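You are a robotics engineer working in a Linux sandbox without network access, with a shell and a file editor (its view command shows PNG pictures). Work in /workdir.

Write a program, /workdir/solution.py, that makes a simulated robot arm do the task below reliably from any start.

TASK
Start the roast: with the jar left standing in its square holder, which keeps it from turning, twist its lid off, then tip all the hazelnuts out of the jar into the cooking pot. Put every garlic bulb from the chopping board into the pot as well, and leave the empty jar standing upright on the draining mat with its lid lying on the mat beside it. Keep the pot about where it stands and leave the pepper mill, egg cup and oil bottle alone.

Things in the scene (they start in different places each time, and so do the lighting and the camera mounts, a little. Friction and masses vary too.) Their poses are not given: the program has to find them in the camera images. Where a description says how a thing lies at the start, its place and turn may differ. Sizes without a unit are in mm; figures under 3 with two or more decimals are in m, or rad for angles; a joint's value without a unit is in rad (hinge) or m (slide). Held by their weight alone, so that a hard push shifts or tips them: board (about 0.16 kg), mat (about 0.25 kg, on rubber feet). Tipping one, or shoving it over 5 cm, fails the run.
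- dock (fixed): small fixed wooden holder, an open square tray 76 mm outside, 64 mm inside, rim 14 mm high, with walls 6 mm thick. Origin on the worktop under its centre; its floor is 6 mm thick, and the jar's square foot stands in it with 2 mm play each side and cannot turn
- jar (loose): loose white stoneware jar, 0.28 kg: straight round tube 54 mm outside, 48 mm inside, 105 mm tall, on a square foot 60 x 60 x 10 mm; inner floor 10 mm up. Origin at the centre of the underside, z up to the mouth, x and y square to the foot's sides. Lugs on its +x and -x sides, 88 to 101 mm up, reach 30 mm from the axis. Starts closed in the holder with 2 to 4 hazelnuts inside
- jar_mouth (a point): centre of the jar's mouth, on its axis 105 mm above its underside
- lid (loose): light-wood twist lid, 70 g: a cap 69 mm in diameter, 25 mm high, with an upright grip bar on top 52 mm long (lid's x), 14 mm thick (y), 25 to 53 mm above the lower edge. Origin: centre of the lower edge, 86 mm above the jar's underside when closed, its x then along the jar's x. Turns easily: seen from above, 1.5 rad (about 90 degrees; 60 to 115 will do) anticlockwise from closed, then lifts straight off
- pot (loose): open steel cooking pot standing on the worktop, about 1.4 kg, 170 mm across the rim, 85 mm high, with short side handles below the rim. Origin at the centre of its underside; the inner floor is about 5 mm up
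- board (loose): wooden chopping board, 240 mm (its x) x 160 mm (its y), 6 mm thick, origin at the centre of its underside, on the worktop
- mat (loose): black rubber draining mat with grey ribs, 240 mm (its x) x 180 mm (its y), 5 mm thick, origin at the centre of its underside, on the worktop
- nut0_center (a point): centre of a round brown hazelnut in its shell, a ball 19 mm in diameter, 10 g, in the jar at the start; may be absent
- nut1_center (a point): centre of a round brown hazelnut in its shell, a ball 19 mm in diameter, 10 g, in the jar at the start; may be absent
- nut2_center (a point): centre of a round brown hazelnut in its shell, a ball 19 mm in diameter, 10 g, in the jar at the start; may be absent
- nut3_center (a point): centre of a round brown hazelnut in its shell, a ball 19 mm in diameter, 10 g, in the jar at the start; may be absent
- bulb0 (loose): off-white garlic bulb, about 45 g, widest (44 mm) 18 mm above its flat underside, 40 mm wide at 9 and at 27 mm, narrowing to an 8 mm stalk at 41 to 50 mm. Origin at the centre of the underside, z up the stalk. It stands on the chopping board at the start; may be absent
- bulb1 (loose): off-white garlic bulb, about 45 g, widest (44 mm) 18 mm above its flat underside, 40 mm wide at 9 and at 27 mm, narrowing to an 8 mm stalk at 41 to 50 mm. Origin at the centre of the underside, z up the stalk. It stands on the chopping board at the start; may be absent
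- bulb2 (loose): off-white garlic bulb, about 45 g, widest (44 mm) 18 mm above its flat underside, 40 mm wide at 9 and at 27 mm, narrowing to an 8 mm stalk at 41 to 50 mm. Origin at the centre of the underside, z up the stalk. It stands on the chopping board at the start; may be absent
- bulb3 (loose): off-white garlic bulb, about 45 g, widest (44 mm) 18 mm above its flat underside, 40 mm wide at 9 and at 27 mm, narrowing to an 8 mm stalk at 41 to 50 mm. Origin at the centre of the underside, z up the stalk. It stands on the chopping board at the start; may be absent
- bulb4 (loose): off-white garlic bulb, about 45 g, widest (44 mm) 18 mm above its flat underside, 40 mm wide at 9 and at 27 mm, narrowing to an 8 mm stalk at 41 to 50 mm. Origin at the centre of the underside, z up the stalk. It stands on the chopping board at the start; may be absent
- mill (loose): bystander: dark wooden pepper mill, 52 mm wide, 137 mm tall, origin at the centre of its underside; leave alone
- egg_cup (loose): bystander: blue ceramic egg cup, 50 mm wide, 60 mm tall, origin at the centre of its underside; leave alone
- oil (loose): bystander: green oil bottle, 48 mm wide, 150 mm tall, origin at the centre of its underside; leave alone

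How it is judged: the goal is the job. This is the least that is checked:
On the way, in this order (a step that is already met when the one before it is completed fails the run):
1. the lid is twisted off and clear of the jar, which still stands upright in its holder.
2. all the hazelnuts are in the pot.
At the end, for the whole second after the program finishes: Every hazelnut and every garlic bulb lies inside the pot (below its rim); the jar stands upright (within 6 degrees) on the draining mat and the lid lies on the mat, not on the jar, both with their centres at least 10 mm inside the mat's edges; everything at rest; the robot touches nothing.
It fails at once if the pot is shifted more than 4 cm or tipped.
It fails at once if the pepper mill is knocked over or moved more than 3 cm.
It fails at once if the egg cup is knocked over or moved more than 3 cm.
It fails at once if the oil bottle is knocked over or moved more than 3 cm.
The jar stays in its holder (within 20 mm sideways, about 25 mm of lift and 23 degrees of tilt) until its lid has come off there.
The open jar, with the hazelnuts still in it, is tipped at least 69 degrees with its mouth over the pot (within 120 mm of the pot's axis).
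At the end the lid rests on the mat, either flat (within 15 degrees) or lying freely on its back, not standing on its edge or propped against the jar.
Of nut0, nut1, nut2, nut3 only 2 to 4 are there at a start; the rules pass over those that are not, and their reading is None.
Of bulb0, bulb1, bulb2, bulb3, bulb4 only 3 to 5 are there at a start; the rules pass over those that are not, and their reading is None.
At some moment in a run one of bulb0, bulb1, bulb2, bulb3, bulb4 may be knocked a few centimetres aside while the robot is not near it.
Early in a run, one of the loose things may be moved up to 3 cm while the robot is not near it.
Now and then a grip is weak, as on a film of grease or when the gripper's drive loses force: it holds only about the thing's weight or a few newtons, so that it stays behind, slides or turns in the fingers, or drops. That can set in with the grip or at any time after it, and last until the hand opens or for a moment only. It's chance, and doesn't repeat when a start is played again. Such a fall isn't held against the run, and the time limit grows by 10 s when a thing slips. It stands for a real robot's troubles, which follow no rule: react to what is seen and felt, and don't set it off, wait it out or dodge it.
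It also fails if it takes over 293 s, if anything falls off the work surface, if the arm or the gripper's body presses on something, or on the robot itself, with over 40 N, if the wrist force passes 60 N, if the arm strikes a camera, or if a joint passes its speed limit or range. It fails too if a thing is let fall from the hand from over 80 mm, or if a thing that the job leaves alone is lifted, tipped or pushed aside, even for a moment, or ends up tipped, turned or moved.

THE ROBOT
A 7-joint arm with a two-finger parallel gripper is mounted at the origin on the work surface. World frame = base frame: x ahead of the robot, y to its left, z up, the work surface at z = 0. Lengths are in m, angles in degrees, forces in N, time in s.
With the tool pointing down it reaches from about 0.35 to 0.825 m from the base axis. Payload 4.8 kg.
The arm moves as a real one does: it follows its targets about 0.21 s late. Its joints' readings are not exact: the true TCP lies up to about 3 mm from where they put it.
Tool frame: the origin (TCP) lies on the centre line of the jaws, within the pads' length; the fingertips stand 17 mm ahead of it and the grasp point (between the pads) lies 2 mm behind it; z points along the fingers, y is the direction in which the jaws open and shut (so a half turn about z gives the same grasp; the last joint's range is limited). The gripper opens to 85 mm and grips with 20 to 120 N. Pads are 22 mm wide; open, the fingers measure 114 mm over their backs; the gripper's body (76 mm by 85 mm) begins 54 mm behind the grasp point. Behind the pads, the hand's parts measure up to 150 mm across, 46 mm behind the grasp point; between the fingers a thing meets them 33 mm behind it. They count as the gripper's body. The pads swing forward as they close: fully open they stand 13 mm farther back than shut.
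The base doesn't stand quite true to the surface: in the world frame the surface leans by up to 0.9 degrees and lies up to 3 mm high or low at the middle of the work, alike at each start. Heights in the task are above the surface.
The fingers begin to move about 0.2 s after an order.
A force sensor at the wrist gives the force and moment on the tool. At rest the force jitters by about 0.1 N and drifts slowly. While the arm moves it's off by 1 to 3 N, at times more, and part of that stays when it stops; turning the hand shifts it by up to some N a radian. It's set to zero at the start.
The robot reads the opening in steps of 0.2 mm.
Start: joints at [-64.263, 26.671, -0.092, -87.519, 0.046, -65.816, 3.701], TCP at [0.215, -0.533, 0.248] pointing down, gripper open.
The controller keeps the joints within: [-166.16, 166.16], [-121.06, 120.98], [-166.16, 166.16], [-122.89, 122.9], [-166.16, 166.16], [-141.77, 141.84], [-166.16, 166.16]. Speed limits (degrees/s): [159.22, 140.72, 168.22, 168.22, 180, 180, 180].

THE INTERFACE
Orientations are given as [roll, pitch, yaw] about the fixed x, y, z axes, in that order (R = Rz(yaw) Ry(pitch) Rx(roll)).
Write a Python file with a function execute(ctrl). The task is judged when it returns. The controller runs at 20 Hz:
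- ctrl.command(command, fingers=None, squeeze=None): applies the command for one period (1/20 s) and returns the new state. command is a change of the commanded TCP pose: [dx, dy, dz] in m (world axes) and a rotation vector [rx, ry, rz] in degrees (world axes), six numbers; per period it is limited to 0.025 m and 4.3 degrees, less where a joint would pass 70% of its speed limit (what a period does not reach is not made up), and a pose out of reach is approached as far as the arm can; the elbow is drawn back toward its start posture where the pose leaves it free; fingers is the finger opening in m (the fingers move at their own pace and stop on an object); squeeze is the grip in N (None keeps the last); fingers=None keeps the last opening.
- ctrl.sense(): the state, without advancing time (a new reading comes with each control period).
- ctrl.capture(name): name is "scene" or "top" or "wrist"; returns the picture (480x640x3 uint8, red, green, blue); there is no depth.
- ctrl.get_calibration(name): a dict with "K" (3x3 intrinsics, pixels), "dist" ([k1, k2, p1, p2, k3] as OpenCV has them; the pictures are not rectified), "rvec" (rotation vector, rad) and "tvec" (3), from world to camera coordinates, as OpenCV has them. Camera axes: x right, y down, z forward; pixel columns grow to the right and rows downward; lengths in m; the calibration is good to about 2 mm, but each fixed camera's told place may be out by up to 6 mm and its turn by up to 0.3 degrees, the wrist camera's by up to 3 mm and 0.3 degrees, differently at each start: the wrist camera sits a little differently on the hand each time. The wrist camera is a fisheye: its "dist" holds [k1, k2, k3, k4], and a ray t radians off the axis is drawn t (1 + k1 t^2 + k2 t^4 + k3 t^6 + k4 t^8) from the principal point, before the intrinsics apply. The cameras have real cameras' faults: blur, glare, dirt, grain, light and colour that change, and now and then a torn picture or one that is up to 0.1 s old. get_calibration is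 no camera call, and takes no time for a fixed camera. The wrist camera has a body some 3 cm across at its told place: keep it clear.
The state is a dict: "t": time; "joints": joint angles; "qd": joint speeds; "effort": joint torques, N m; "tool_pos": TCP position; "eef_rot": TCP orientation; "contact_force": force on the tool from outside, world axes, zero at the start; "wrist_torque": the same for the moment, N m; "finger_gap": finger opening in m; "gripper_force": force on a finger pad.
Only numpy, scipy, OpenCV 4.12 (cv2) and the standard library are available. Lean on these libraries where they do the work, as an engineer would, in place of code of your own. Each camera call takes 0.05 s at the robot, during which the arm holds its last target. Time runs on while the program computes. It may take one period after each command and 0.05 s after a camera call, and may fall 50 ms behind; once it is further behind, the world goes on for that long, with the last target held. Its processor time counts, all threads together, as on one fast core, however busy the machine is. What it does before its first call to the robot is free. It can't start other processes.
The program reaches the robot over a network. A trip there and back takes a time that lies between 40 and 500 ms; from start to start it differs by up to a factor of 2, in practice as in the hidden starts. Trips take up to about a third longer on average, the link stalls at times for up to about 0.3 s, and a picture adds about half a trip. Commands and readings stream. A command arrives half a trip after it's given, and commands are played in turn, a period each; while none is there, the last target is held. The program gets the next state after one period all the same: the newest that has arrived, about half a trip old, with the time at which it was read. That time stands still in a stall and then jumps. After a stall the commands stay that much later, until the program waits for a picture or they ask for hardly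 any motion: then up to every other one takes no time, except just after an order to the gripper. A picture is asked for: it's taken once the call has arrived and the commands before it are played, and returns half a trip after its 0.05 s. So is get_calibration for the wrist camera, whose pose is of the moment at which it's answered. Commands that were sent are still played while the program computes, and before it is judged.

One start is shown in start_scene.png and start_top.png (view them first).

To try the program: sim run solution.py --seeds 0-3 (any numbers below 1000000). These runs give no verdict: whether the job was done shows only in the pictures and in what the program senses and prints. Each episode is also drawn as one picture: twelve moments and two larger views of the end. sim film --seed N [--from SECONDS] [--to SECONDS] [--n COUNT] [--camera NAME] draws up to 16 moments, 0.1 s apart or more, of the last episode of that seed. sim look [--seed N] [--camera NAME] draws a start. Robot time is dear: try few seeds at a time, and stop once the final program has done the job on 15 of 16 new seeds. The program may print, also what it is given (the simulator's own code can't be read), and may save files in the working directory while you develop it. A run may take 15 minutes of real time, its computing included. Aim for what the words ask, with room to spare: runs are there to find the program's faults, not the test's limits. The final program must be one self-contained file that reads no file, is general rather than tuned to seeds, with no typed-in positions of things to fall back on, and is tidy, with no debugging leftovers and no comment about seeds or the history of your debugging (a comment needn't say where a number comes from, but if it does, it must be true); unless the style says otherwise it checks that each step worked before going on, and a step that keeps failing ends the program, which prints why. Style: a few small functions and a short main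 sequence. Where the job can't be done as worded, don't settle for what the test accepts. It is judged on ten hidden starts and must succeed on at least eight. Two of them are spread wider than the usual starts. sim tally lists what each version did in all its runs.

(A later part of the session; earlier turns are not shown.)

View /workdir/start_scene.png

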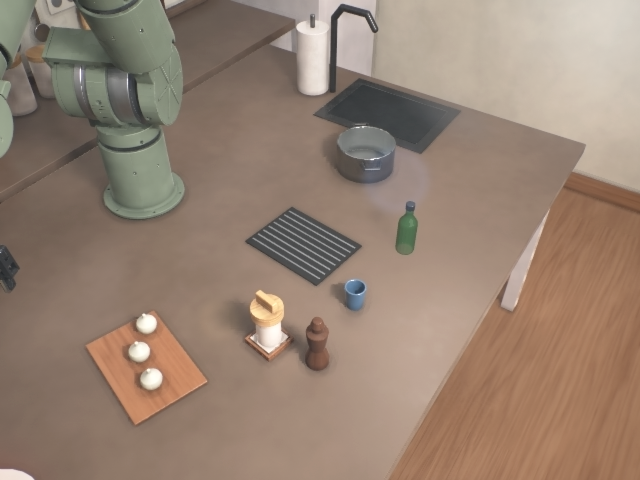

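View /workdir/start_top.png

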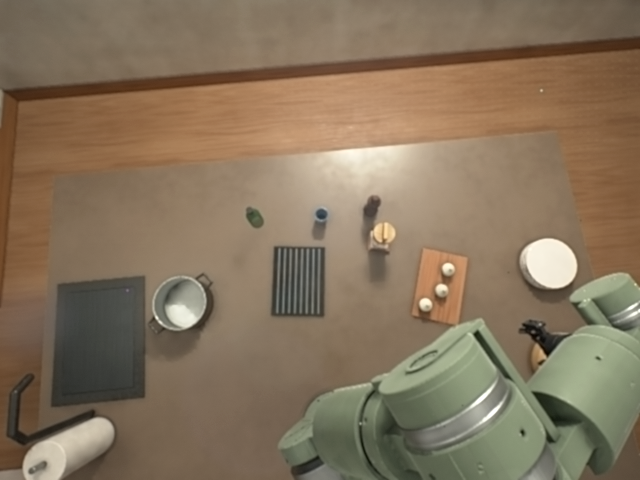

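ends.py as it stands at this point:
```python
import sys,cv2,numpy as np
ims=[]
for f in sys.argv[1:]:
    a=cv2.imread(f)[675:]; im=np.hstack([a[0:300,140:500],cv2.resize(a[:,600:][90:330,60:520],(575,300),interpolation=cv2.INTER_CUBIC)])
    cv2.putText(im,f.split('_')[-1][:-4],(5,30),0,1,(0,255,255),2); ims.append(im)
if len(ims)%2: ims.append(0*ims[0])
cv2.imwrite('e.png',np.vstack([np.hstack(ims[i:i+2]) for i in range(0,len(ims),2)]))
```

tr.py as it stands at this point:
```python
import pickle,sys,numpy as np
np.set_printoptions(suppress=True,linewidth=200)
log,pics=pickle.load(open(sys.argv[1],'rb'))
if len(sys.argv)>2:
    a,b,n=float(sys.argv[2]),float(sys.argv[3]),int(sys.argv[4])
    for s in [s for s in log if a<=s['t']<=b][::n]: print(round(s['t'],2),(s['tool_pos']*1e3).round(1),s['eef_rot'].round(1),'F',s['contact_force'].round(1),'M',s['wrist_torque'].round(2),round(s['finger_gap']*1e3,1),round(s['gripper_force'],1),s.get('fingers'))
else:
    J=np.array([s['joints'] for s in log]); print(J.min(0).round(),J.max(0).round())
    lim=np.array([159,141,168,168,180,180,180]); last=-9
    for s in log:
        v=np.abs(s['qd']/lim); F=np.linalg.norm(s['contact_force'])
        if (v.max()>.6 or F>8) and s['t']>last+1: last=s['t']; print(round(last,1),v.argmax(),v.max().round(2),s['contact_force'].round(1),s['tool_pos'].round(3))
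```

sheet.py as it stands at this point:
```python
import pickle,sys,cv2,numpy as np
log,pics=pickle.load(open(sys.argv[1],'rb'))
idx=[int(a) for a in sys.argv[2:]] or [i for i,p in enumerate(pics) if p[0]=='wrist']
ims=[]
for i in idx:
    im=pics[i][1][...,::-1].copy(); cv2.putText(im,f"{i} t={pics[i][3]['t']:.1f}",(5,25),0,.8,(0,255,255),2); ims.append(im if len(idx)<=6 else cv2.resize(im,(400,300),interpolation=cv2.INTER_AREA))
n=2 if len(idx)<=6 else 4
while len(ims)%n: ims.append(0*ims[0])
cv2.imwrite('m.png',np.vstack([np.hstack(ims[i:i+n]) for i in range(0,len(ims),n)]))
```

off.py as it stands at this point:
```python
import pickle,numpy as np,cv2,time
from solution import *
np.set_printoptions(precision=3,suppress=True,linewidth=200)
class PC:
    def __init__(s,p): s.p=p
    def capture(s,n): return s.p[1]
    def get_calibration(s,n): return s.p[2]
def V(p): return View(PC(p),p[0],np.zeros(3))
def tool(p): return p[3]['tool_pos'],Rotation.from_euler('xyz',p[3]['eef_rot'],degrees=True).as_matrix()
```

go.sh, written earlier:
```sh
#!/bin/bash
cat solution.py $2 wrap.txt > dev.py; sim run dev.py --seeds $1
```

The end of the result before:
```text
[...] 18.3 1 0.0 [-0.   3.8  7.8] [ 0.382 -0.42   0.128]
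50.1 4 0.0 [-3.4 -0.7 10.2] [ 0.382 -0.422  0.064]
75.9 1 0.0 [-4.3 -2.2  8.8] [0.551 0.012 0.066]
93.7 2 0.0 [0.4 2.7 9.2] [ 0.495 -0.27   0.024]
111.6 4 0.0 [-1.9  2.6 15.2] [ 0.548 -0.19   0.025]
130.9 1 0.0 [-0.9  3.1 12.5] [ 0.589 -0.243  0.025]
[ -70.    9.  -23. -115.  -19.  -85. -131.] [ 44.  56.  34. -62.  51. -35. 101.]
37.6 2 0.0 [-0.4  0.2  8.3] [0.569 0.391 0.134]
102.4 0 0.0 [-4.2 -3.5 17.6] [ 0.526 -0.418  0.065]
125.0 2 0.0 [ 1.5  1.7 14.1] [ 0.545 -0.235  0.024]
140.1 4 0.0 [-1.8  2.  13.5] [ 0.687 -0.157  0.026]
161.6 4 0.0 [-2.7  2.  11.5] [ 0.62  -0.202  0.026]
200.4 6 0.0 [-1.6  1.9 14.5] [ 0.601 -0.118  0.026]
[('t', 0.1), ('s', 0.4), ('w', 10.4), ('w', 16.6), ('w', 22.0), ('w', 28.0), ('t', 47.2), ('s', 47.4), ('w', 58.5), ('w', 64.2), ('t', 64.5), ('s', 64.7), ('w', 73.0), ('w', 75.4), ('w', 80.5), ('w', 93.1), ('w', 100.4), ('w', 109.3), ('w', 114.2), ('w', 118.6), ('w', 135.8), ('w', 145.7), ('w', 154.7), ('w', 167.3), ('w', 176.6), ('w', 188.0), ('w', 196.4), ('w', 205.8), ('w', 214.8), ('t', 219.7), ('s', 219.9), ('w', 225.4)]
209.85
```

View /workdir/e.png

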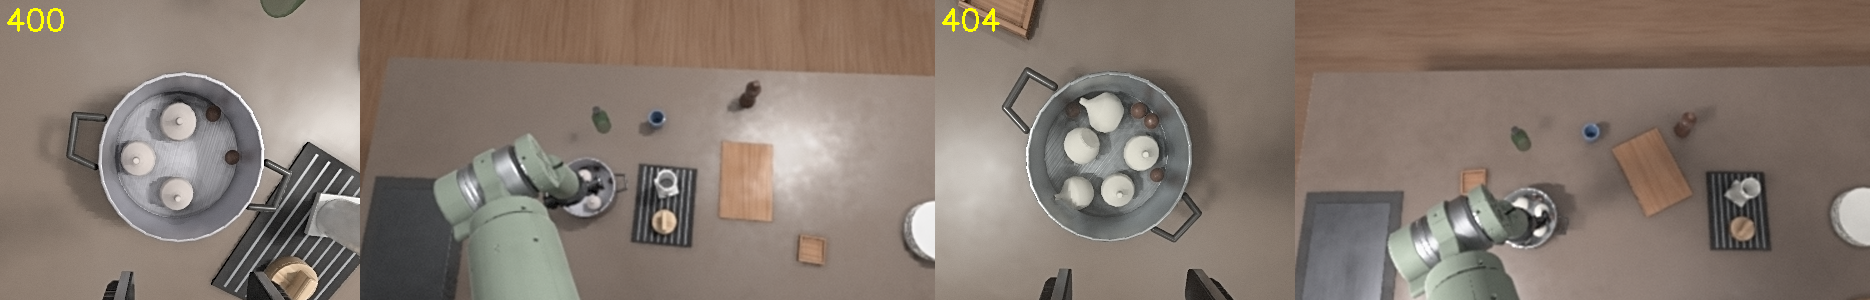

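```bash
cd /workdir && cat inj.txt; ls *.txt; grep -l FAULTS *.txt *.sh; sed -n '/^def opposite_views/,/^def twist_off/p' solution.py
```

```text

import sys as _sys
def _stack():
    f=_sys._getframe(); n=[]
    while f: n.append(f.f_code.co_name); f=f.f_back
    return n
_step=Arm.step; _st={'n':{}, 'busy':0}
def _inj(self,pose,**k):
    S=_stack()
    if _st['busy']:
        _st['busy']-=1
        if _st['busy']==0 and 'fingers' not in k: k=dict(k,fingers=0)
    for i,(fn,sub,cond,gap,dur) in enumerate(FAULTS):
        if fn in S and sub in S and _st['n'].get(i,0)>=0:
            _st['n'][i]=_st['n'].get(i,0)+1
            if cond(_st['n'][i],pose):
                _st['n'][i]=-1; _st['busy']=dur; k=dict(k,fingers=gap); print('INJECT',fn,self.state['t'],pose)
    _step(self,pose,**k)
Arm.step=_inj
dbg.txt
f2.txt
f3.txt
f4.txt
g1.txt
g2.txt
inj.txt
o.txt
o1.txt
o2.txt
o3.txt
out1.txt
outiA.txt
outiB.txt
outiC.txt
outiD.txt
outiE.txt
sk.txt
wrap.txt
inj.txt
def opposite_views(k, side):
    """Two views of the holder with the hand a half turn apart, so that the camera's offset cancels."""
    views = []
    for heading in bearing(k.at("dock")) + side + np.array([-90, 90]):
        k.travel(np.r_[k.at("dock")[:2], 0.21, heading, 0, 0])
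        views.append(k.wrist_view())
    return views


def sight_closed_jar(k):
    """Measure the lid's place and the holder's, and with them the wrist camera's offset."""
    sightings = []
    for side in (0, 45, -45):
        views = opposite_views(k, side)
        rough = [locate([view], CLOSED_JAR, k.at("dock"), 0.024, np.arange(0, 180, 6.0)) for view in views]
        first, second = (locate([view], LID, m.at + LID_SEAT, 0.004, steps=FINE) for view, m in zip(views, rough))
        offset, skew = (second.at - first.at) / 2, wrap(rough[1].yaw - rough[0].yaw, -90) / 2
        score = min(first.score, second.score) if np.linalg.norm(offset) < 0.01 and abs(skew) < 5 else 0
        sightings.append((score, first.at + offset, rough[0].yaw + skew, views[0].R @ offset))
        if score > 0.34:
            break
    score, at, yaw, k.camera_shifts["wrist"] = max(sightings, key=lambda sighting: sighting[0])
    if score < 0.22:
        raise Failure("the closed jar is not to be seen in its holder")
    k.things["jar"] = k.things["dock"] = Match(surface(*at[:2]), yaw, score)
    return Match(at, yaw, score)


def lid_on_jar(k):
    """The lid, if it is still or again on the jar."""
    views = opposite_views(k, 0)
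    fits = [locate(views, LID, k.at("dock") + LID_SEAT + rise * UP, 0.018, steps=FINE) for rise in (0, 0.01, 0.02)]
    lid = max(fits, key=lambda m: m.score)
    return lid._replace(yaw=bar_yaw(views, lid.at)) if lid.score > 0.32 else None


def twist_off_lid(k, lid):
```

```bash
cd /workdir && cat f2.txt f3.txt | head -20; (cat inj.txt; cat <<'E'
FAULTS=[('twist_off_lid','move',lambda n,p:n==95,0.03,60),('twist_off_lid','move',lambda n,p:n>200 and .165<p[2]<.17 and _st['n'][0]<0 and _cnt(p),0.03,10)]
_h=[0]
def _cnt(p):
    up=p[2]>_h[0]>0.15; _h[0]=p[2]; return up
def empty_jar(k): find_jar(k); print('jar',k.at('jar'),k.at('dock'))
def add_garlic(k): pass
E
) > h1.txt; ./go.sh 400,401 h1.txt
```

```text
seed 203: ran (105.14 s, 7.6 s of it while the program computed)
  peaks (forces smoothed over 0.04 s; joint_speed as a share of its limit): {'wrist_N': 5.49, 'joint_speed': 0.55}
  printed:
    Bulbs on the board: 3
    The lid lies on the mat.
    Stopped: the jar is not to be seen standing upright
seed 204: ran (153.59 s, 5.03 s of it while the program computed)
  peaks (forces smoothed over 0.04 s; joint_speed as a share of its limit): {'wrist_N': 23.22, 'joint_speed': 0.47}
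  printed:
    Bulbs on the board: 3
    The lid lies on the mat.
    The empty jar stands on the mat. Hazelnuts seen in the pot: 4
    Bulbs put in the pot: 3
seed 205: ran (182.99 s, 5.33 s of it while the program computed)
  peaks (forces smoothed over 0.04 s; joint_speed as a share of its limit): {'wrist_N': 26.46, 'joint_speed': 0.51}
  printed:
    Bulbs on the board: 4
    The lid lies on the mat.
    The empty jar stands on the mat. Hazelnuts seen in the pot: 2
    Bulbs put in the pot: 4
seed 400: ran (42.82 s, 5.04 s of it while the program computed)
  peaks (forces smoothed over 0.04 s; joint_speed as a share of its limit): {'wrist_N': 11.02, 'joint_speed': 0.54}
  printed:
    REC /workdir/d/r1799229691982_8406.pkl
    Bulbs on the board: 3
    INJECT twist_off_lid 22.1833 [ 0.382  -0.4203  0.1297 54.6385  0.      0.    ]
    The lid lies on the mat.
    jar [ 0.382  -0.4203  0.001 ] [ 0.382  -0.4203 -0.005 ]
seed 401: ran (42.87 s, 4.62 s of it while the program computed)
  peaks (forces smoothed over 0.04 s; joint_speed as a share of its limit): {'wrist_N': 28.38, 'joint_speed': 0.34}
  printed:
    REC /workdir/d/r1799229691985_3143.pkl
    Bulbs on the board: 3
    INJECT twist_off_lid 20.7833 [ 0.6375 -0.2278  0.1316 77.7324  0.      0.    ]
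    The lid lies on the mat.
    jar [ 0.6375 -0.2278  0.0029] [ 0.6375 -0.2278 -0.0031]
seed 400 drawn, picture: /workdir/pics/film_77_400.png
seed 401 drawn, picture: /workdir/pics/film_77_401.png
2 run
```

```bash
cd /workdir && sed -i "s/n==95,0.03,60/n==75,0.04,170/; s/n>200 and .165<p\[2\]<.17/.15<p[2]<.158/; s/p\[2\]>_h\[0\]>0.15/p[2]>_h[0]>0.1 and p[2]-_h[0]<.003/; s/0.03,10)/0.04,10)/" h1.txt && ./go.sh 400,402 h1.txt
```

```text
seed 400: ran (94.46 s, 5.25 s of it while the program computed)
  peaks (forces smoothed over 0.04 s; joint_speed as a share of its limit): {'wrist_N': 10.15, 'joint_speed': 0.43}
  printed:
    REC /workdir/d/r1799229802000_8406.pkl
    Bulbs on the board: 3
    INJECT twist_off_lid 20.425 [ 0.382  -0.42    0.1294 32.0892  0.      0.    ]
    The lid slipped.
    INJECT twist_off_lid 53.6833 [  0.382   -0.42     0.154  -98.3333   0.       0.    ]
    The lid slipped.
    The lid lies on the mat.
    jar [ 0.382 -0.42   0.001] [ 0.382 -0.42  -0.005]
seed 402: ran (89.76 s, 4.66 s of it while the program computed)
  peaks (forces smoothed over 0.04 s; joint_speed as a share of its limit): {'wrist_N': 13.91, 'joint_speed': 0.35}
  printed:
    REC /workdir/d/r1799229802025_2890.pkl
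    Bulbs on the board: 3
    INJECT twist_off_lid 22.7917 [ 0.5202 -0.0603  0.1313 12.4038  0.      0.    ]
    The lid slipped.
    INJECT twist_off_lid 50.4917 [ 0.5198 -0.0603  0.1521 79.3333  0.      0.    ]
    The lid slipped.
    The lid lies on the mat.
    jar [ 0.5202 -0.0603  0.0031] [ 0.5202 -0.0603 -0.0029]
seed 400 drawn, picture: /workdir/pics/film_79_400.png
seed 402 drawn, picture: /workdir/pics/film_79_402.png
2 run
```

```bash
cd /workdir && md5sum solution.py && sim run solution.py --seeds 500-503 && sim run solution.py --seeds 504-507
```

```text
38005e21c38be4c418d2028e09fb28d5  solution.py
seed 500: ran (212.66 s, 6.12 s of it while the program computed)
  peaks (forces smoothed over 0.04 s; joint_speed as a share of its limit): {'wrist_N': 12.96, 'joint_speed': 0.45}
  printed:
    Bulbs on the board: 5
    The lid lies on the mat.
    The empty jar stands on the mat. Hazelnuts made out in the pot: 2
    Bulbs put in the pot: 5; made out in it: 5
seed 501: ran (226.0 s, 6.14 s of it while the program computed)
  peaks (forces smoothed over 0.04 s; joint_speed as a share of its limit): {'wrist_N': 14.0, 'joint_speed': 0.54}
  printed:
    Bulbs on the board: 5
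    The lid lies on the mat.
    The empty jar stands on the mat. Hazelnuts made out in the pot: 4
    Bulbs put in the pot: 5; made out in it: 5
seed 502: ran (165.12 s, 5.92 s of it while the program computed)
  peaks (forces smoothed over 0.04 s; joint_speed as a share of its limit): {'wrist_N': 26.54, 'joint_speed': 0.52}
  printed:
    Bulbs on the board: 3
    The lid lies on the mat.
    The empty jar stands on the mat. Hazelnuts made out in the pot: 4
    Bulbs put in the pot: 3; made out in it: 3
seed 503: ran (196.15 s, 5.63 s of it while the program computed)
  peaks (forces smoothed over 0.04 s; joint_speed as a share of its limit): {'wrist_N': 13.82, 'joint_speed': 0.48}
  printed:
    Bulbs on the board: 3
    The lid slipped.
    The lid lies on the mat.
    The empty jar stands on the mat. Hazelnuts made out in the pot: 2
    Bulbs put in the pot: 3; made out in it: 2
seed 500 drawn, picture: /workdir/pics/film_83_500.png
seed 501 drawn, picture: /workdir/pics/film_83_501.png
seed 502 drawn, picture: /workdir/pics/film_83_502.png
seed 503 drawn, picture: /workdir/pics/film_83_503.png
4 run
seed 504: ran (159.41 s, 5.84 s of it while the program computed)
  peaks (forces smoothed over 0.04 s; joint_speed as a share of its limit): {'wrist_N': 28.57, 'joint_speed': 0.43}
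  printed:
    Bulbs on the board: 3
    The lid lies on the mat.
    The empty jar stands on the mat. Hazelnuts made out in the pot: 3
    Bulbs put in the pot: 3; made out in it: 3
seed 505: ran (209.21 s, 6.37 s of it while the program computed)
  peaks (forces smoothed over 0.04 s; joint_speed as a share of its limit): {'wrist_N': 29.81, 'joint_speed': 0.36}
  printed:
    Bulbs on the board: 5
    The lid lies on the mat.
    The empty jar stands on the mat. Hazelnuts made out in the pot: 3
    Bulbs put in the pot: 5; made out in it: 5
seed 506: ran (219.99 s, 7.14 s of it while the program computed)
  peaks (forces smoothed over 0.04 s; joint_speed as a share of its limit): {'wrist_N': 40.74, 'joint_speed': 0.5}
  printed:
    Bulbs on the board: 4
    The lid lies on the mat.
    The empty jar stands on the mat. Hazelnuts made out in the pot: 4
    Bulbs put in the pot: 4; made out in it: 2
seed 507: ran (217.34 s, 6.57 s of it while the program computed)
  peaks (forces smoothed over 0.04 s; joint_speed as a share of its limit): {'wrist_N': 25.09, 'joint_speed': 0.47}
  printed:
    Bulbs on the board: 5
    The lid lies on the mat.
    The empty jar stands on the mat. Hazelnuts made out in the pot: 4
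    Bulbs put in the pot: 5; made out in it: 5
seed 504 drawn, picture: /workdir/pics/film_87_504.png
seed 505 drawn, picture: /workdir/pics/film_87_505.png
seed 506 drawn, picture: /workdir/pics/film_87_506.png
seed 507 drawn, picture: /workdir/pics/film_87_507.png
4 run
```

```bash
cd /workdir && python3 ends.py pics/film_8[37]_50?.png
```

View /workdir/e.png

View /workdir/pics/film_87_506.png

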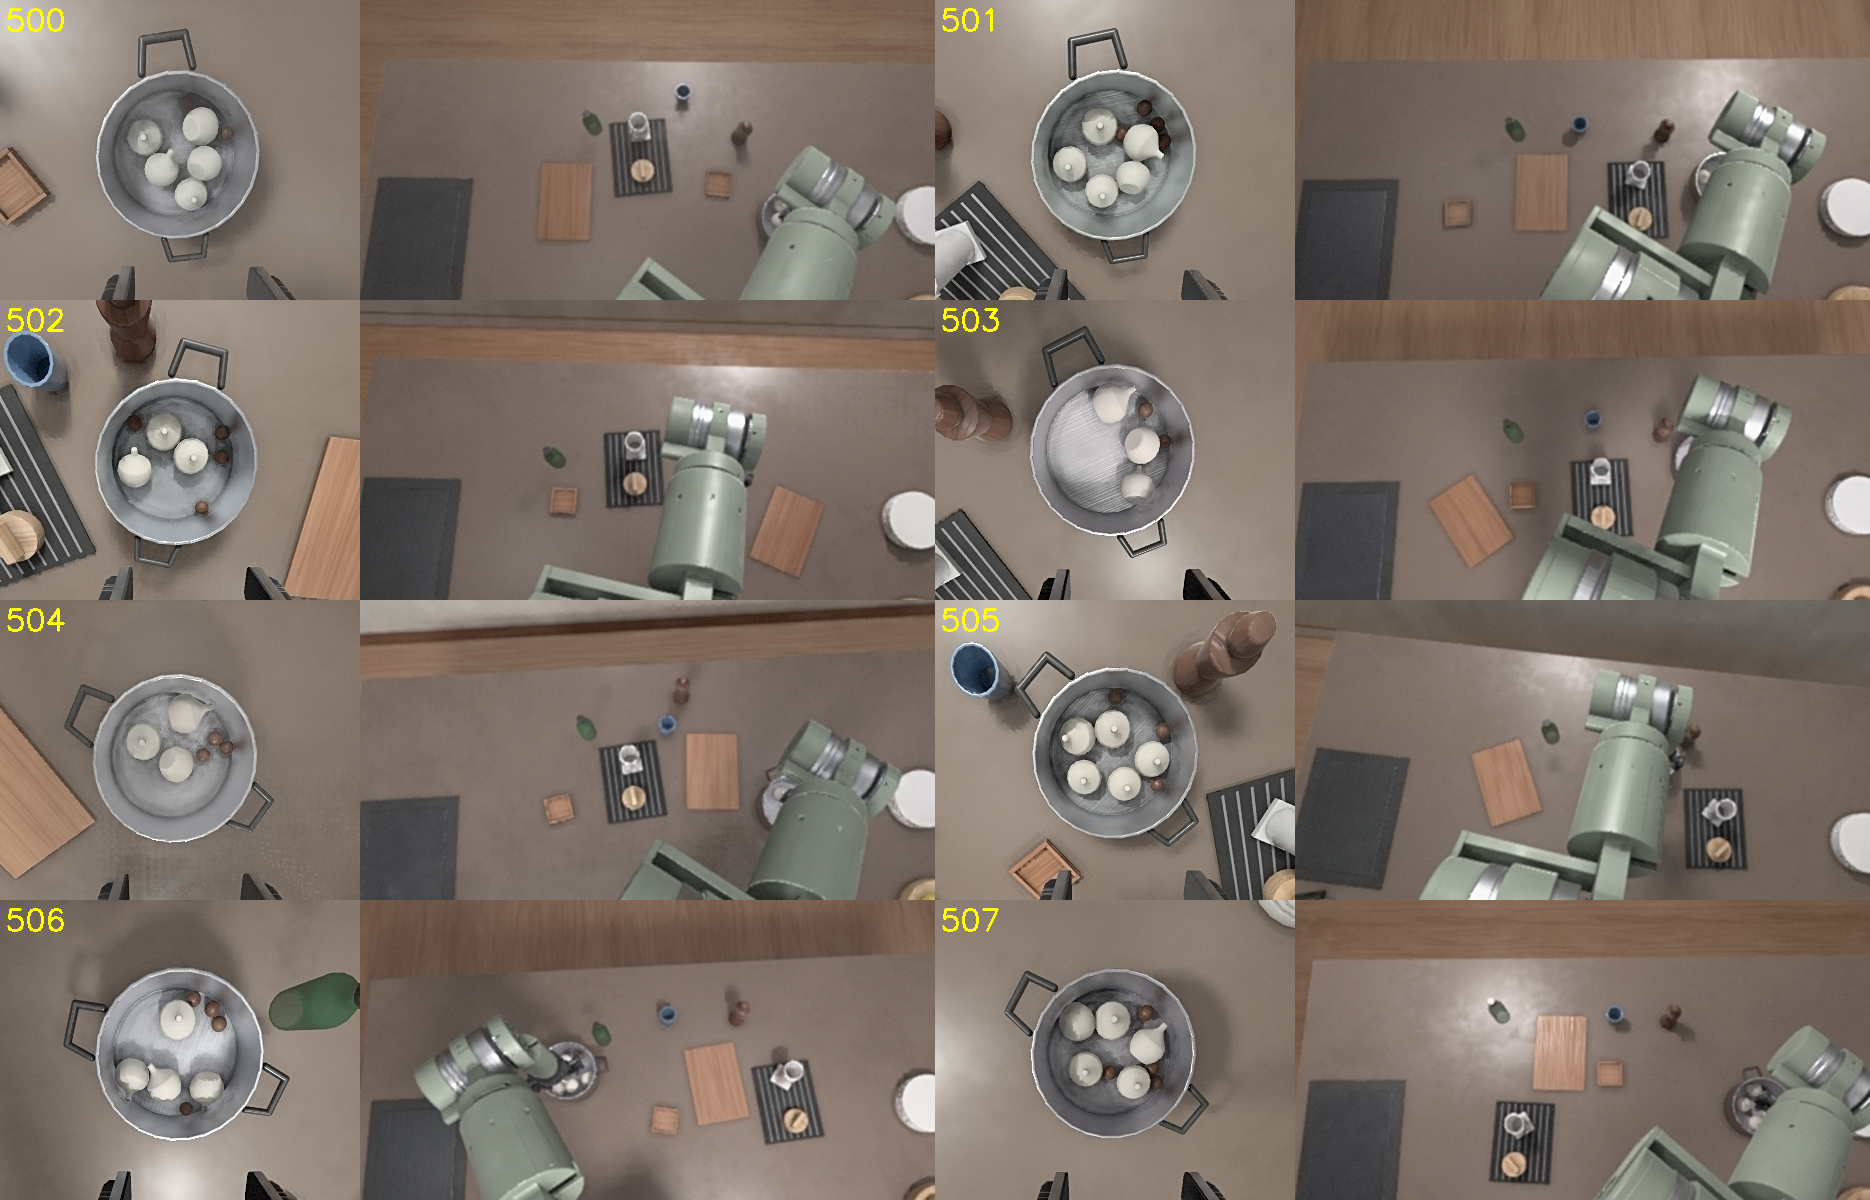

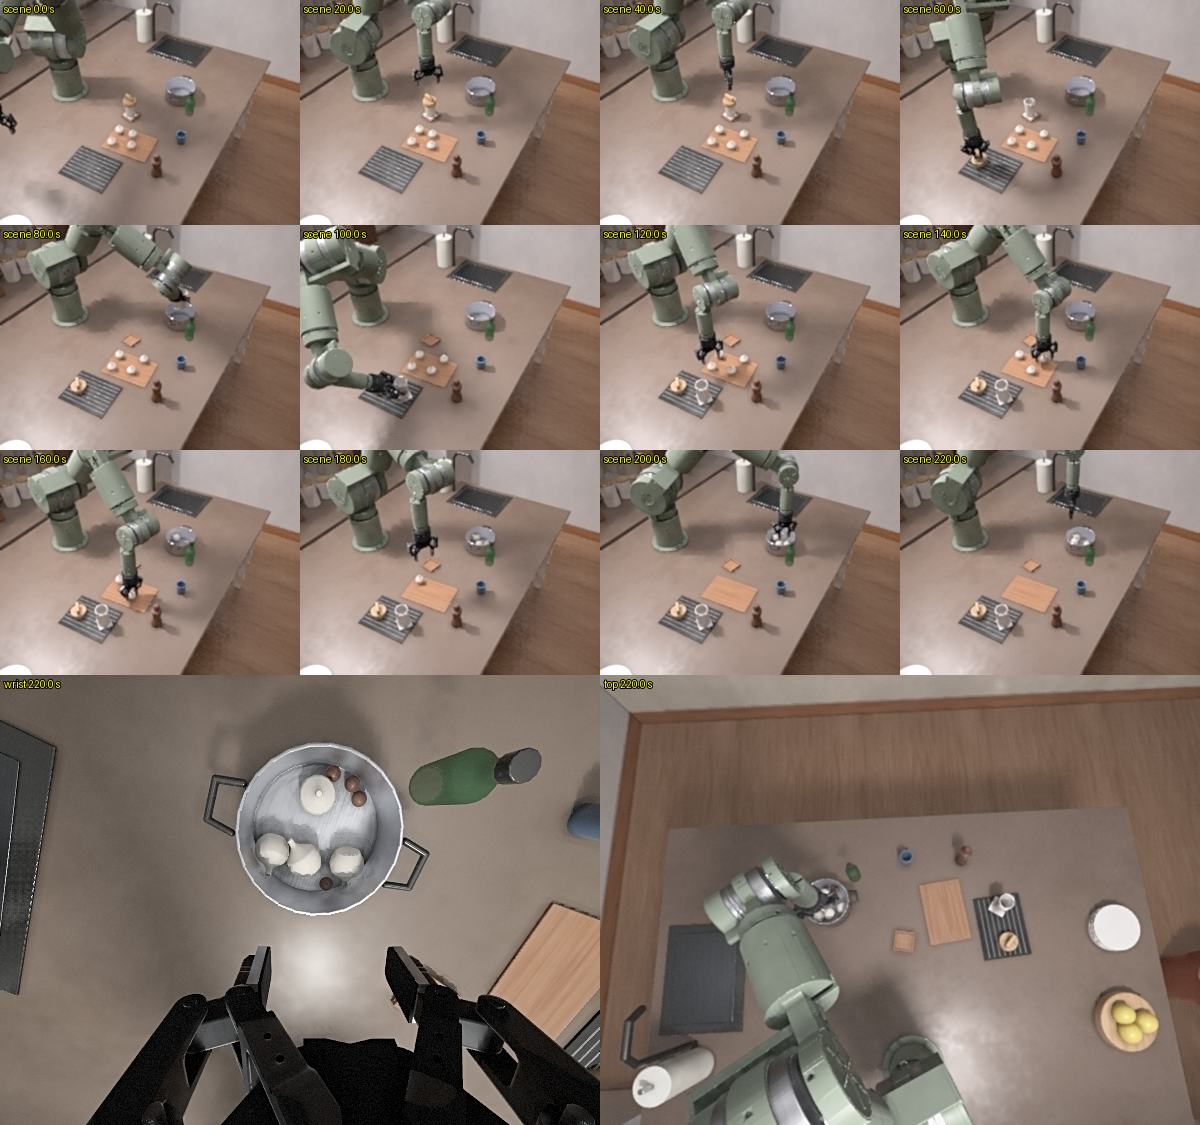

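```bash
cd /workdir && ./go.sh 506 | tee o.txt; f=$(grep -o '/workdir/d/r.*pkl' o.txt); python3 tr.py $f; python3 sheet.py $f 2 3 4 5 6 7
```

View /workdir/m.png

```text
seed 506: ran (221.35 s, 8.25 s of it while the program computed)
  peaks (forces smoothed over 0.04 s; joint_speed as a share of its limit): {'wrist_N': 36.23, 'joint_speed': 0.49}
  printed:
    REC /workdir/d/r1799231129915_7805.pkl
    Bulbs on the board: 4
    The lid lies on the mat.
    The empty jar stands on the mat. Hazelnuts made out in the pot: 4
    Bulbs put in the pot: 4; made out in it: 3
seed 506 drawn, picture: /workdir/pics/film_88_506.png
1 run
[ -71.    5.  -38. -121.  -14.  -83. -147.] [ 37.  57.  45. -72.  46. -31. 132.]
44.1 0 0.0 [-1.  -0.5 13.5] [0.439 0.009 0.132]
75.8 2 0.0 [-0.2 -1.2  9.2] [0.439 0.008 0.066]
103.4 1 0.01 [-6.8 -9.8 33.9] [ 0.529 -0.365  0.067]
125.6 4 0.0 [-2.5  2.  17.7] [ 0.591 -0.084  0.026]
141.9 4 0.0 [-1.7  2.1 17.7] [ 0.577 -0.177  0.026]
160.8 1 0.0 [-0.6  0.7 11.8] [ 0.482 -0.209  0.025]
190.2 4 0.0 [ 1.8  0.6 12.1] [ 0.463 -0.125  0.025]
```

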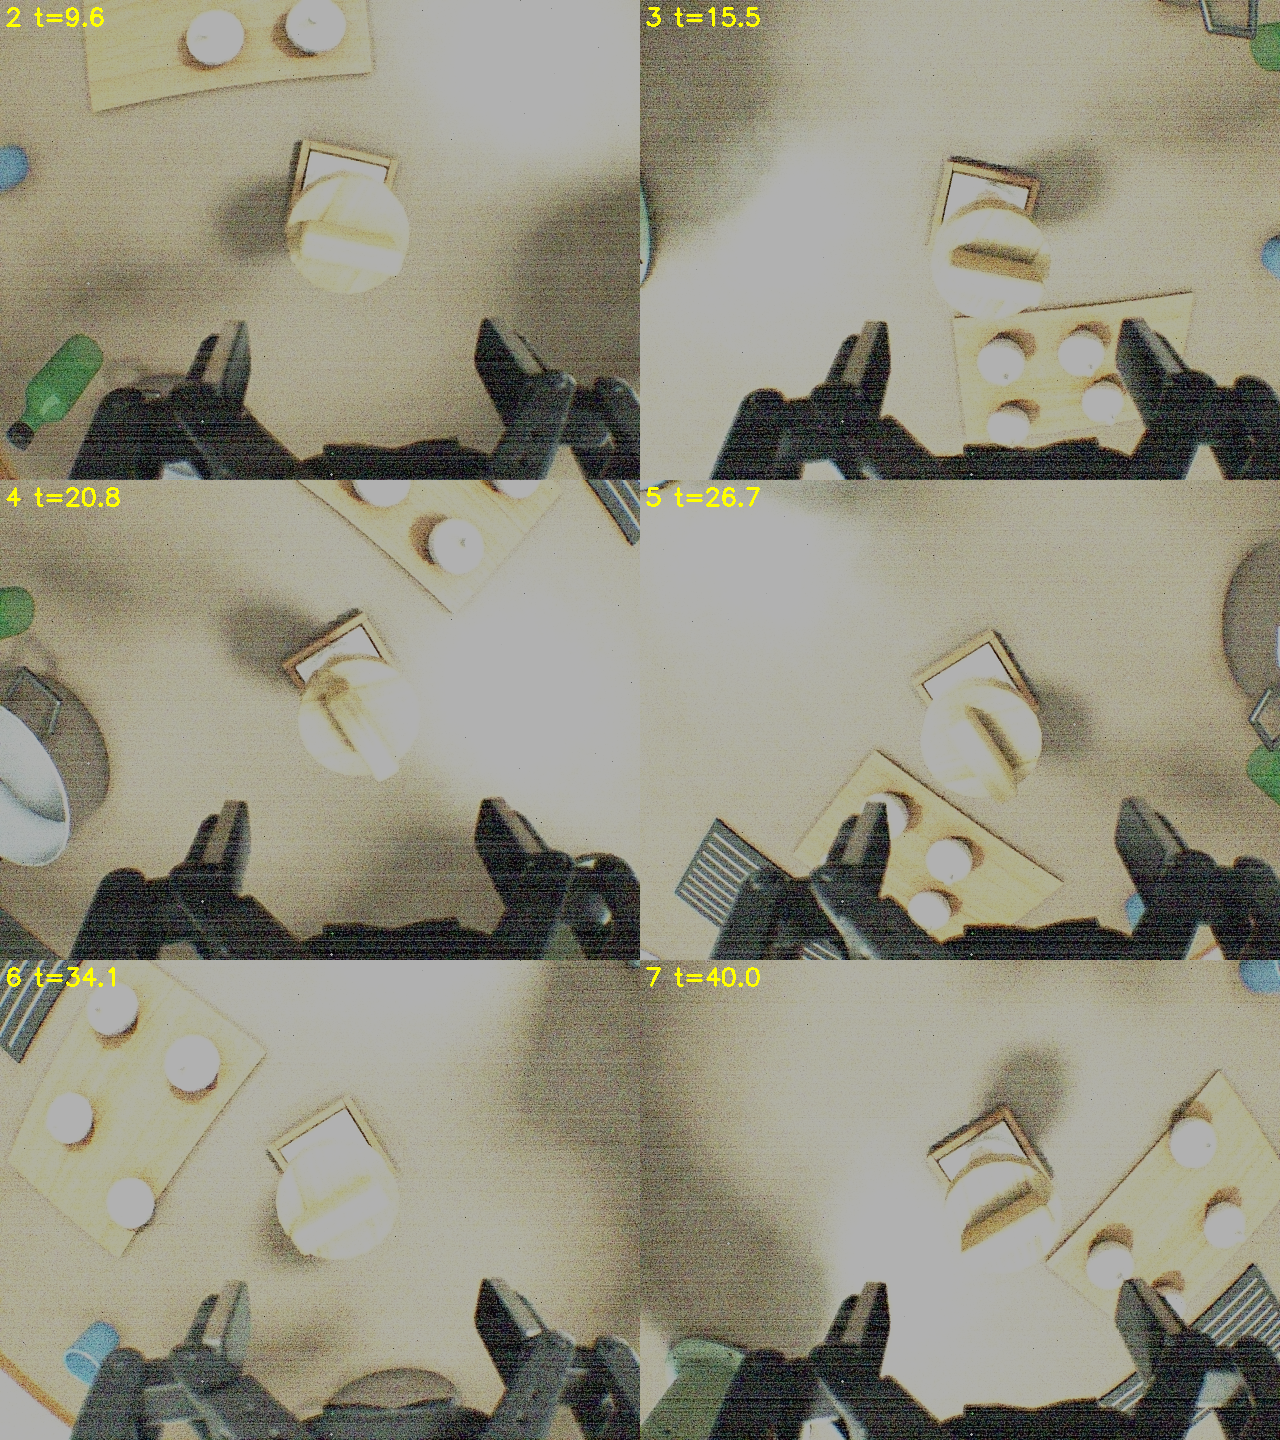

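```bash
cd /workdir && f=d/r1799231129915_7805.pkl; python3 tr.py $f 101.5 106 2; python3 tr.py d/r1799229100297_8406.pkl 74.5 77 2
```

```text
101.72 [ 529.  -365.5   90. ] [180.  -48.   55.6] F [ 1.8  0.5 -2.1] M [-0.67  0.43  0.05] 51.5 69.5 0
101.83 [ 529.  -365.5   90. ] [-180.   -48.    55.6] F [ 1.7  0.6 -2.2] M [-0.67  0.43  0.05] 51.5 69.5 None
101.92 [ 528.9 -365.6   89.9] [-180.   -48.    55.6] F [ 2.   0.5 -2.1] M [-0.67  0.44  0.05] 51.5 69.5 None
102.03 [ 529.  -365.5   89.9] [180.  -48.   55.6] F [ 1.6  0.6 -2. ] M [-0.67  0.43  0.05] 51.5 69.5 None
102.12 [ 529.1 -365.7   89.8] [179.9 -48.   55.7] F [ 1.8  0.7 -2. ] M [-0.67  0.43  0.05] 51.5 69.5 None
102.22 [ 529.2 -366.1   89.5] [179.9 -47.9  55.7] F [ 1.5  0.6 -2. ] M [-0.66  0.43  0.05] 51.5 69.5 None
102.33 [ 529.4 -366.7   89.2] [179.7 -47.9  55.8] F [ 1.6  0.8 -1.8] M [-0.67  0.43  0.06] 51.5 69.5 None
102.42 [ 529.6 -367.1   88.5] [179.7 -47.8  55.8] F [ 2.3  0.1 -1.9] M [-0.66  0.42  0.04] 51.5 69.5 None
102.53 [ 529.5 -366.8   85.8] [179.8 -47.8  55.7] F [ 1.8  1.7 -1.6] M [-0.66  0.43  0.04] 51.5 69.5 None
102.62 [ 529.2 -366.1   82.2] [179.9 -47.9  55.6] F [ 1.6  0.4 -1.9] M [-0.68  0.43  0.04] 51.5 69.5 None
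102.72 [ 528.9 -365.4   78.9] [-179.9  -48.    55.5] F [ 1.3  0.6 -2.3] M [-0.68  0.44  0.05] 51.5 69.5 None
102.83 [ 528.8 -365.2   76.4] [-179.9  -48.1   55.5] F [ 1.3  0.2 -1.9] M [-0.68  0.44  0.04] 51.5 69.5 None
102.92 [ 528.9 -365.3   74.8] [-179.9  -48.    55.5] F [ 1.7  1.  -2.4] M [-0.68  0.43  0.05] 51.5 69.5 None
103.03 [ 529.  -365.5   73.2] [-180.   -48.    55.6] F [ 1.4  1.  -2.1] M [-0.67  0.43  0.05] 51.5 69.5 None
103.12 [ 529.  -365.7   71.4] [180.  -48.   55.6] F [ 1.7  0.6 -1.7] M [-0.67  0.42  0.05] 51.5 69.5 None
103.22 [ 529.  -365.6   69.5] [180.  -48.   55.6] F [ 1.9  1.1 -1.3] M [-0.68  0.42  0.05] 51.5 69.5 None
103.33 [ 528.9 -365.4   67.4] [-180.   -48.    55.6] F [ 1.5  0.9 -1.9] M [-0.68  0.42  0.05] 51.5 69.5 None
103.42 [ 528.9 -365.4   66.9] [-180.   -48.1   55.6] F [-7.5 -9.1 39.2] M [ 2.8  -1.66  0.37] 51.5 73.9 None
103.53 [ 528.9 -365.6   67. ] [-180.   -48.1   55.6] F [-7.9 -2.6 23.6] M [ 1.94 -0.21  1.01] 51.5 72.4 None
103.62 [ 528.8 -365.6   67. ] [-180.   -48.1   55.6] F [-6.7 -1.1 21.2] M [ 1.95 -0.17  0.99] 51.5 72.0 None
103.72 [ 528.9 -365.6   67. ] [180.  -48.1  55.6] F [-6.  -0.5 16.8] M [1.49 0.12 0.84] 51.5 71.6 0.085
103.83 [ 528.9 -365.5   67.1] [180.  -48.1  55.6] F [-5.  -2.2 15.3] M [ 1.09 -0.04  0.58] 51.5 71.4 0.085
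103.92 [ 528.9 -365.4   67.1] [180.  -48.2  55.6] F [-2.3 -5.5 13.2] M [ 0.24 -0.16  0.05] 51.5 71.4 0.085
104.03 [ 528.6 -364.8   66.8] [-179.9  -48.2   55.5] F [1.6 0.4 0.2] M [-0.43  0.25  0.04] 63.4 0.0 0.085
104.12 [ 528.5 -364.1   66.6] [-179.7  -48.2   55.5] F [1.4 0.7 0.3] M [-0.41  0.25  0.04] 77.2 0.0 0.085
104.22 [ 528.7 -363.9   66.9] [-179.7  -48.2   55.5] F [1.8 0.4 0.2] M [-0.42  0.25  0.05] 85.0 0.0 None
104.33 [ 528.9 -364.3   67.9] [-179.8  -48.1   55.5] F [2.  0.6 0.8] M [-0.41  0.24  0.04] 85.0 0.0 None
104.42 [ 528.9 -365.2   69.2] [-179.9  -48.1   55.6] F [2.1 0.7 0.4] M [-0.41  0.25  0.04] 85.0 0.0 None
104.53 [ 528.8 -366.4   70.5] [179.9 -48.   55.6] F [ 1.9  0.8 -0.4] M [-0.41  0.25  0.05] 85.0 0.0 None
104.62 [ 528.7 -367.8   72.3] [179.8 -47.9  55.5] F [ 1.6  0.5 -0.4] M [-0.44  0.25  0.02] 85.0 0.0 None
104.72 [ 526.7 -367.7   76.3] [-179.9  -48.    55.4] F [1.5 0.4 0.3] M [-0.41  0.26  0.05] 85.0 0.0 None
104.83 [ 524.4 -368.3   81.8] [-179.7  -48.1   55.4] F [1.8 0.3 0.1] M [-0.41  0.26  0.05] 85.0 0.0 None
104.92 [ 522.  -369.3   88.6] [-179.4  -48.1   55.3] F [ 1.7  0.2 -0.7] M [-0.41  0.27  0.06] 85.0 0.0 None
105.03 [ 520.6 -372.2   98.6] [-179.4  -48.1   55.3] F [ 2.2  0.1 -0.2] M [-0.43  0.27  0.04] 85.0 0.0 None
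105.12 [ 519.4 -375.3  113.4] [-179.5  -47.9   55.4] F [ 0.1 -0.3 -0.1] M [-0.44  0.28  0.04] 85.0 0.0 None
105.22 [ 518.7 -377.3  134. ] [-179.6  -47.8   55.5] F [ 1.5  0.8 -1.8] M [-0.44  0.28  0.05] 85.0 0.0 None
105.33 [ 520.1 -378.5  158.6] [179.9 -47.8  55.7] F [2.1 0.8 0.7] M [-0.39  0.24  0.05] 85.0 0.0 None
105.42 [ 521.  -379.7  179.1] [179.4 -47.6  56.1] F [1.3 0.5 0.9] M [-0.37  0.23  0.05] 85.0 0.0 None
105.53 [ 521.4 -380.   190.7] [179.1 -47.6  56.3] F [2.2 0.7 1.5] M [-0.37  0.23  0.04] 85.0 0.0 None
105.62 [ 520.9 -379.2  193.1] [179.5 -47.7  56. ] F [ 0.8  1.2 -0.2] M [-0.4   0.28  0.07] 85.0 0.0 None
105.72 [ 521.1 -379.   193.2] [179.9 -47.7  55.5] F [0.8 0.1 0.7] M [-0.43  0.28  0.05] 85.0 0.0 None
105.83 [ 521.8 -379.5  191.9] [-179.7  -46.6   55. ] F [2.3 1.  0.4] M [-0.4   0.24  0.04] 85.0 0.0 None
105.92 [ 520.6 -381.5  188.5] [-179.5  -43.    54.8] F [ 1.8  0.4 -0.5] M [-0.43  0.25  0.04] 85.0 0.0 None
74.52 [553.5  11.   90.7] [179.8 -49.5 106.7] F [-2.6  1.1 -1.4] M [-0.83 -0.22  0.02] 51.7 67.8 None
74.62 [553.8  10.8  90.2] [179.7 -49.4 106.7] F [-2.4  1.1 -1.6] M [-0.81 -0.23  0.01] 51.7 67.9 None
74.72 [553.8  10.8  88.6] [179.7 -49.4 106.7] F [-2.5  1.8 -1.2] M [-0.82 -0.23  0.01] 51.7 67.9 None
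74.82 [553.3  11.   85.9] [179.8 -49.5 106.6] F [-2.3  1.4 -0.9] M [-0.82 -0.23  0.01] 51.7 67.9 None
74.92 [552.6  11.1  82.8] [180.  -49.6 106.5] F [-2.3  2.  -2. ] M [-0.84 -0.23  0.02] 51.7 67.9 None
75.02 [552.1  11.1  80.2] [-179.9  -49.6  106.4] F [-2.5  1.8 -1.7] M [-0.83 -0.23  0.02] 51.7 67.9 None
75.12 [552.   11.4  78.3] [-179.9  -49.7  106.5] F [-2.6  1.7 -1.8] M [-0.83 -0.23  0.01] 51.7 67.9 None
75.22 [552.1  11.5  76.7] [-180.   -49.7  106.5] F [-2.2  1.4 -1.6] M [-0.83 -0.23  0.01] 51.7 67.9 None
75.32 [552.1  11.4  75. ] [180.  -49.6 106.5] F [-2.5  1.3 -1.8] M [-0.83 -0.22  0.01] 51.7 67.9 None
75.42 [551.9  11.5  73.1] [-180.   -49.6  106.5] F [-2.3  1.2 -1.4] M [-0.82 -0.23  0.01] 51.7 67.9 None
75.52 [551.6  11.5  71. ] [-179.9  -49.7  106.5] F [-2.6  1.6 -1.7] M [-0.83 -0.22  0.01] 51.7 67.9 None
75.62 [551.3  11.6  69. ] [-179.9  -49.7  106.4] F [-2.5  1.7 -1.9] M [-0.83 -0.24  0.02] 51.7 67.9 None
75.72 [551.1  11.7  67.3] [-179.8  -49.7  106.4] F [-2.   1.2 -1.5] M [-0.84 -0.23  0.02] 51.7 67.9 None
75.82 [551.1  12.   66.3] [-179.8  -49.7  106.4] F [-1.9  1.6 -1.5] M [-0.83 -0.24  0.01] 51.7 67.9 None
75.92 [551.   12.3  66.1] [-179.9  -49.8  106.5] F [-4.3 -2.2  8.8] M [-0.09  0.29  0.34] 51.7 68.7 None
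76.02 [551.1  12.3  66.1] [-179.9  -49.8  106.5] F [-4.2 -2.4  8.6] M [-0.11  0.29  0.34] 51.7 68.7 0.085
76.12 [551.   12.3  66.1] [-179.9  -49.8  106.5] F [-4.3 -2.2  8.8] M [-0.11  0.29  0.34] 51.7 68.7 0.085
76.22 [551.1  12.3  66.1] [-179.9  -49.8  106.5] F [-4.4 -2.3  8.6] M [-0.12  0.3   0.35] 51.7 68.7 0.085
76.32 [551.4  12.1  65.8] [-179.9  -49.7  106.5] F [-2.7  1.5  0.8] M [-0.49 -0.12  0.01] 61.0 0.0 0.085
76.42 [551.5  12.4  65.8] [-180.   -49.7  106.6] F [-2.3  1.6  1. ] M [-0.47 -0.13  0.02] 75.1 0.0 0.085
76.52 [551.5  12.4  65.9] [-180.   -49.7  106.6] F [-2.6  1.5  1.2] M [-0.47 -0.13  0.01] 84.8 0.0 0.085
76.62 [551.5  12.1  65.8] [-180.   -49.7  106.5] F [-2.3  1.3  0.8] M [-0.48 -0.12  0.02] 85.0 0.0 None
76.72 [551.5  11.8  65.9] [-180.   -49.7  106.5] F [-2.2  1.2  1. ] M [-0.47 -0.12  0.01] 85.0 0.0 None
76.82 [551.5  11.6  65.8] [-180.   -49.7  106.5] F [-2.4  1.6  0.9] M [-0.47 -0.13  0.02] 85.0 0.0 None
76.92 [551.6  11.4  65.9] [-180.   -49.7  106.5] F [-2.4  1.7  1.1] M [-0.46 -0.13  0.02] 85.0 0.0 None
```

```bash
cd /workdir && cat > t12.py <<'E'
from off import *
import glob,io,contextlib
class C:
    def __init__(s,pics,log): s.pics=pics; s.i=-1; s.log=log
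    def capture(s,n): s.i+=1; return s.pics[s.i][1]
    def get_calibration(s,n): return s.pics[s.i][2]
    def sense(s): return s.log[0]
for f in sorted(glob.glob('d/r*.pkl'))[-11:]:
    log,pics=pickle.load(open(f,'rb'))
    k=Kitchen(C(pics,log))
    with contextlib.redirect_stdout(io.StringIO()): survey(k)
    r=[]
    for i,p in enumerate(pics):
        pos,R=tool(p)
        if p[0]!='wrist' or abs(pos[2]-.225)>.004: continue
        at=pos+R[:,0]*.03; views=[V(p)]
        rough = [m.at for m in peaks(views, LID, k.floor(at), 0.12, 0, 0.04) if apart(m.at, k.at("dock")) > 0.03][:2]
        fits = [(locate(views, lie.shape, k.floor(near), 0.016, lie.yaws), n) for near in rough for n,lie in enumerate(LIES)]
        lid,n=max(fits,key=lambda f:f[0].score)
        r.append('%s%.2f/%d'%('M' if k.lies_on('mat',lid.at) else 'B' if k.lies_on('board',lid.at) else 'P' if apart(lid.at,k.at('pot'))<.12 else '-',lid.score,n))
    print(f[-8:-4],*r)
E
python3 t12.py
```

```text
9989 M0.81/0 M0.78/0 M0.77/0 -0.35/1 B0.39/1 B0.38/1 P0.41/1 B0.39/1 -0.37/0 B0.36/1 -0.36/2 B0.44/1 P0.39/1 B0.43/1
6192 M0.78/0 B0.36/1 M0.75/0 P0.41/1 B0.44/1 B0.39/0 -0.32/1 B0.43/1 P0.33/2 B0.43/1 P0.35/1 B0.40/1 P0.34/2 B0.40/1
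8406 M0.74/0 B0.34/1 B0.45/1 B0.47/1 -0.24/1 B0.46/1 M0.73/0 -0.34/1
8998 -0.37/2 -0.35/1 -0.38/1 P0.37/1
8406 M0.74/0 B0.45/1 B0.32/1 M0.73/0 M0.34/2 B0.41/2 B0.42/2 -0.35/2 B0.36/1 -0.34/2 B0.36/1 -0.31/1
8998 M0.79/0 P0.45/1 M0.76/0 P0.37/2 B0.45/2 B0.46/1 P0.35/1 B0.45/1 P0.37/2 B0.44/1 P0.35/1 B0.46/1 P0.36/2 B0.46/1 P0.35/2
8406 M0.74/0 B0.45/1
3143 M0.82/0 B0.38/1
8406 M0.74/0 B0.46/1
2890 M0.80/0 B0.38/2
7805 M0.65/0 -0.46/1 M0.55/0 -0.45/1 M0.45/1 M0.50/1 -0.52/1 -0.59/1 -0.53/1 M0.44/2 M0.42/2 M0.46/1 -0.48/1 M0.48/2 -0.56/1
```

```bash
cd /workdir && cat > t13.py <<'E'
from off import *
import glob,io,contextlib,sys
class C:
    def __init__(s,pics,log): s.pics=pics; s.i=-1; s.log=log
    def capture(s,n): s.i+=1; return s.pics[s.i][1]
    def get_calibration(s,n): return s.pics[s.i][2]
    def sense(s): return s.log[0]
cols=eval(sys.argv[1]); print(sys.argv[1])
L=[(CAP,c) for c in cols]
fs=sorted(glob.glob('d/r*.pkl'))
for f in [fs[-11],fs[-10],fs[-7],fs[-6],fs[-1]]+[f for f in fs if 'r17992239' in f or 'r17992243' in f or 'r17992232' in f][::2]:
    log,pics=pickle.load(open(f,'rb'))
    k=Kitchen(C(pics,log))
    with contextlib.redirect_stdout(io.StringIO()): survey(k)
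    r=[]
    for i,p in enumerate(pics):
        pos,R=tool(p)
        if p[0]!='wrist' or abs(pos[2]-.225)>.004: continue
        at=pos+R[:,0]*.03; views=[V(p)]
        rough = [m.at for m in peaks(views, L, k.floor(at), 0.12, 0, 0.04) if apart(m.at, k.at("dock")) > 0.03][:2]
        fits = [(locate(views, [(lie.shape[0][0],c) for c in cols], k.floor(near), 0.016, lie.yaws), n) for near in rough for n,lie in enumerate(LIES)]
        lid,n=max(fits,key=lambda f:f[0].score)
        r.append('%s%.0f/%d'%('M' if k.lies_on('mat',lid.at) else 'B' if k.lies_on('board',lid.at) else 'P' if apart(lid.at,k.at('pot'))<.12 else '-',lid.score*100,n))
    print(f[-8:-4],*r)
E
for c in "(YELLOW,ANY)" "(PALE,ANY)" "(PALE,YELLOW,ANY)" "(PALE,YELLOW)"; do OMP_NUM_THREADS=1 python3 t13.py "$c" > "o_$c.log" & done; wait; cat o_*.log; rm o_*.log
```

```text
(PALE,ANY)
9989 M81/0 M78/0 M77/0 -35/1 B39/1 B38/1 P41/1 B39/1 -37/0 B36/1 -36/2 B44/1 P39/1 B43/1
6192 M78/0 B36/1 M75/0 P41/1 B44/1 B39/0 -32/1 B43/1 P33/2 B43/1 P35/1 B40/1 P34/2 B40/1
8406 M74/0 B45/1 B32/1 M73/0 M34/2 B41/2 B42/2 -35/2 B36/1 -34/2 B36/1 -31/1
8998 M79/0 P45/1 M76/0 P37/2 B45/2 B46/1 P35/1 B45/1 P37/2 B44/1 P35/1 B46/1 P36/2 B46/1 P35/2
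7805 M65/0 -46/1 M55/0 -45/1 M45/1 M50/1 -52/1 -59/1 -53/1 M44/2 M42/2 M46/1 -48/1 M48/2 -56/1
6968
1821
1821 P39/2
7056 M81/0 P49/2 B45/0 P45/2
_450 M81/0
6968 P58/2
(PALE,YELLOW)
9989 M79/0 M76/0 M75/0 -27/1 B33/1 B34/1 -30/2 B36/1 -31/2 B32/1 -28/1 B38/1 -32/2 B36/1
6192 M67/0 -30/1 M64/0 -26/1 B29/1 B28/2 P28/1 B28/2 P30/1 B29/1 P29/1 B39/1 P28/2 B38/1
8406 M69/0 -26/1 -25/1 M69/0 P25/2 B34/1 B38/2 -25/1 B33/1 -24/1 B34/1 P23/1
8998 M74/0 P30/1 M73/0 -25/2 -29/2 B42/1 P27/2 B39/1 P27/2 B37/1 P27/2 -29/2 P28/2 B35/1 P27/2
7805 M43/0 -37/1 M44/2 -32/1 -55/1 B32/2 -46/1 -46/1 -45/1 -48/1 M25/1 B26/2 -38/2 -52/1 -41/2
6968
1821
1821 P35/2
7056 M77/0 P41/2 -30/2 P31/2
_450 M78/0
6968 P56/2
(PALE,YELLOW,ANY)
9989 M79/0 M78/0 M76/0 B43/1 B38/1 B38/1 B34/2 B37/1 -34/2 B37/1 -33/1 B41/1 -34/0 B40/1
6192 M71/0 B32/1 M68/0 P30/2 B34/1 B33/1 -29/1 B33/1 P32/1 B37/1 P32/1 B40/1 P32/1 B39/1
8406 M71/0 B42/2 -26/1 M71/0 M32/2 B41/2 B42/2 -29/2 B36/1 -28/1 B36/1 -28/1
8998 M76/0 P43/1 M75/0 -28/2 B36/2 B44/1 P30/2 B42/1 P34/2 B41/1 P32/2 B43/1 P32/2 B42/1 P32/2
7805 M52/0 -44/1 M49/2 -40/1 -59/1 M41/1 -49/1 -52/1 -49/1 M39/2 M35/2 M42/1 -43/2 -57/1 -46/2
6968
1821
1821 P39/2
7056 M79/0 P45/2 -35/2 P40/2
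_450 M79/0
6968 P59/2
(YELLOW,ANY)
9989 M79/0 M79/0 M76/0 B46/1 B42/1 B44/1 B37/2 B43/1 -38/2 B43/1 B37/1 B43/1 B38/2 B41/1
6192 M67/0 B34/3 M64/0 -32/1 B39/2 B40/1 P31/2 B39/2 P33/2 B42/1 P35/2 B41/1 P35/2 B41/1
8406 M69/0 B43/2 B31/1 M71/0 M37/2 B46/2 B46/2 -34/1 B36/2 -35/2 B37/2 -35/2
8998 M74/0 P46/1 M75/0 P34/1 B39/1 B46/1 P32/2 B44/1 P31/2 B42/1 P35/2 B44/1 P37/1 B43/1 P38/1
7805 M54/2 -48/1 M54/2 -43/1 -59/1 -54/1 -54/1 -53/1 -50/2 M44/2 M44/2 M48/1 -46/2 M46/1 -56/1
6968
1821
1821 P45/2
7056 M77/0 P44/2 P33/1 B38/1
_450 M79/0
6968 P65/2
```

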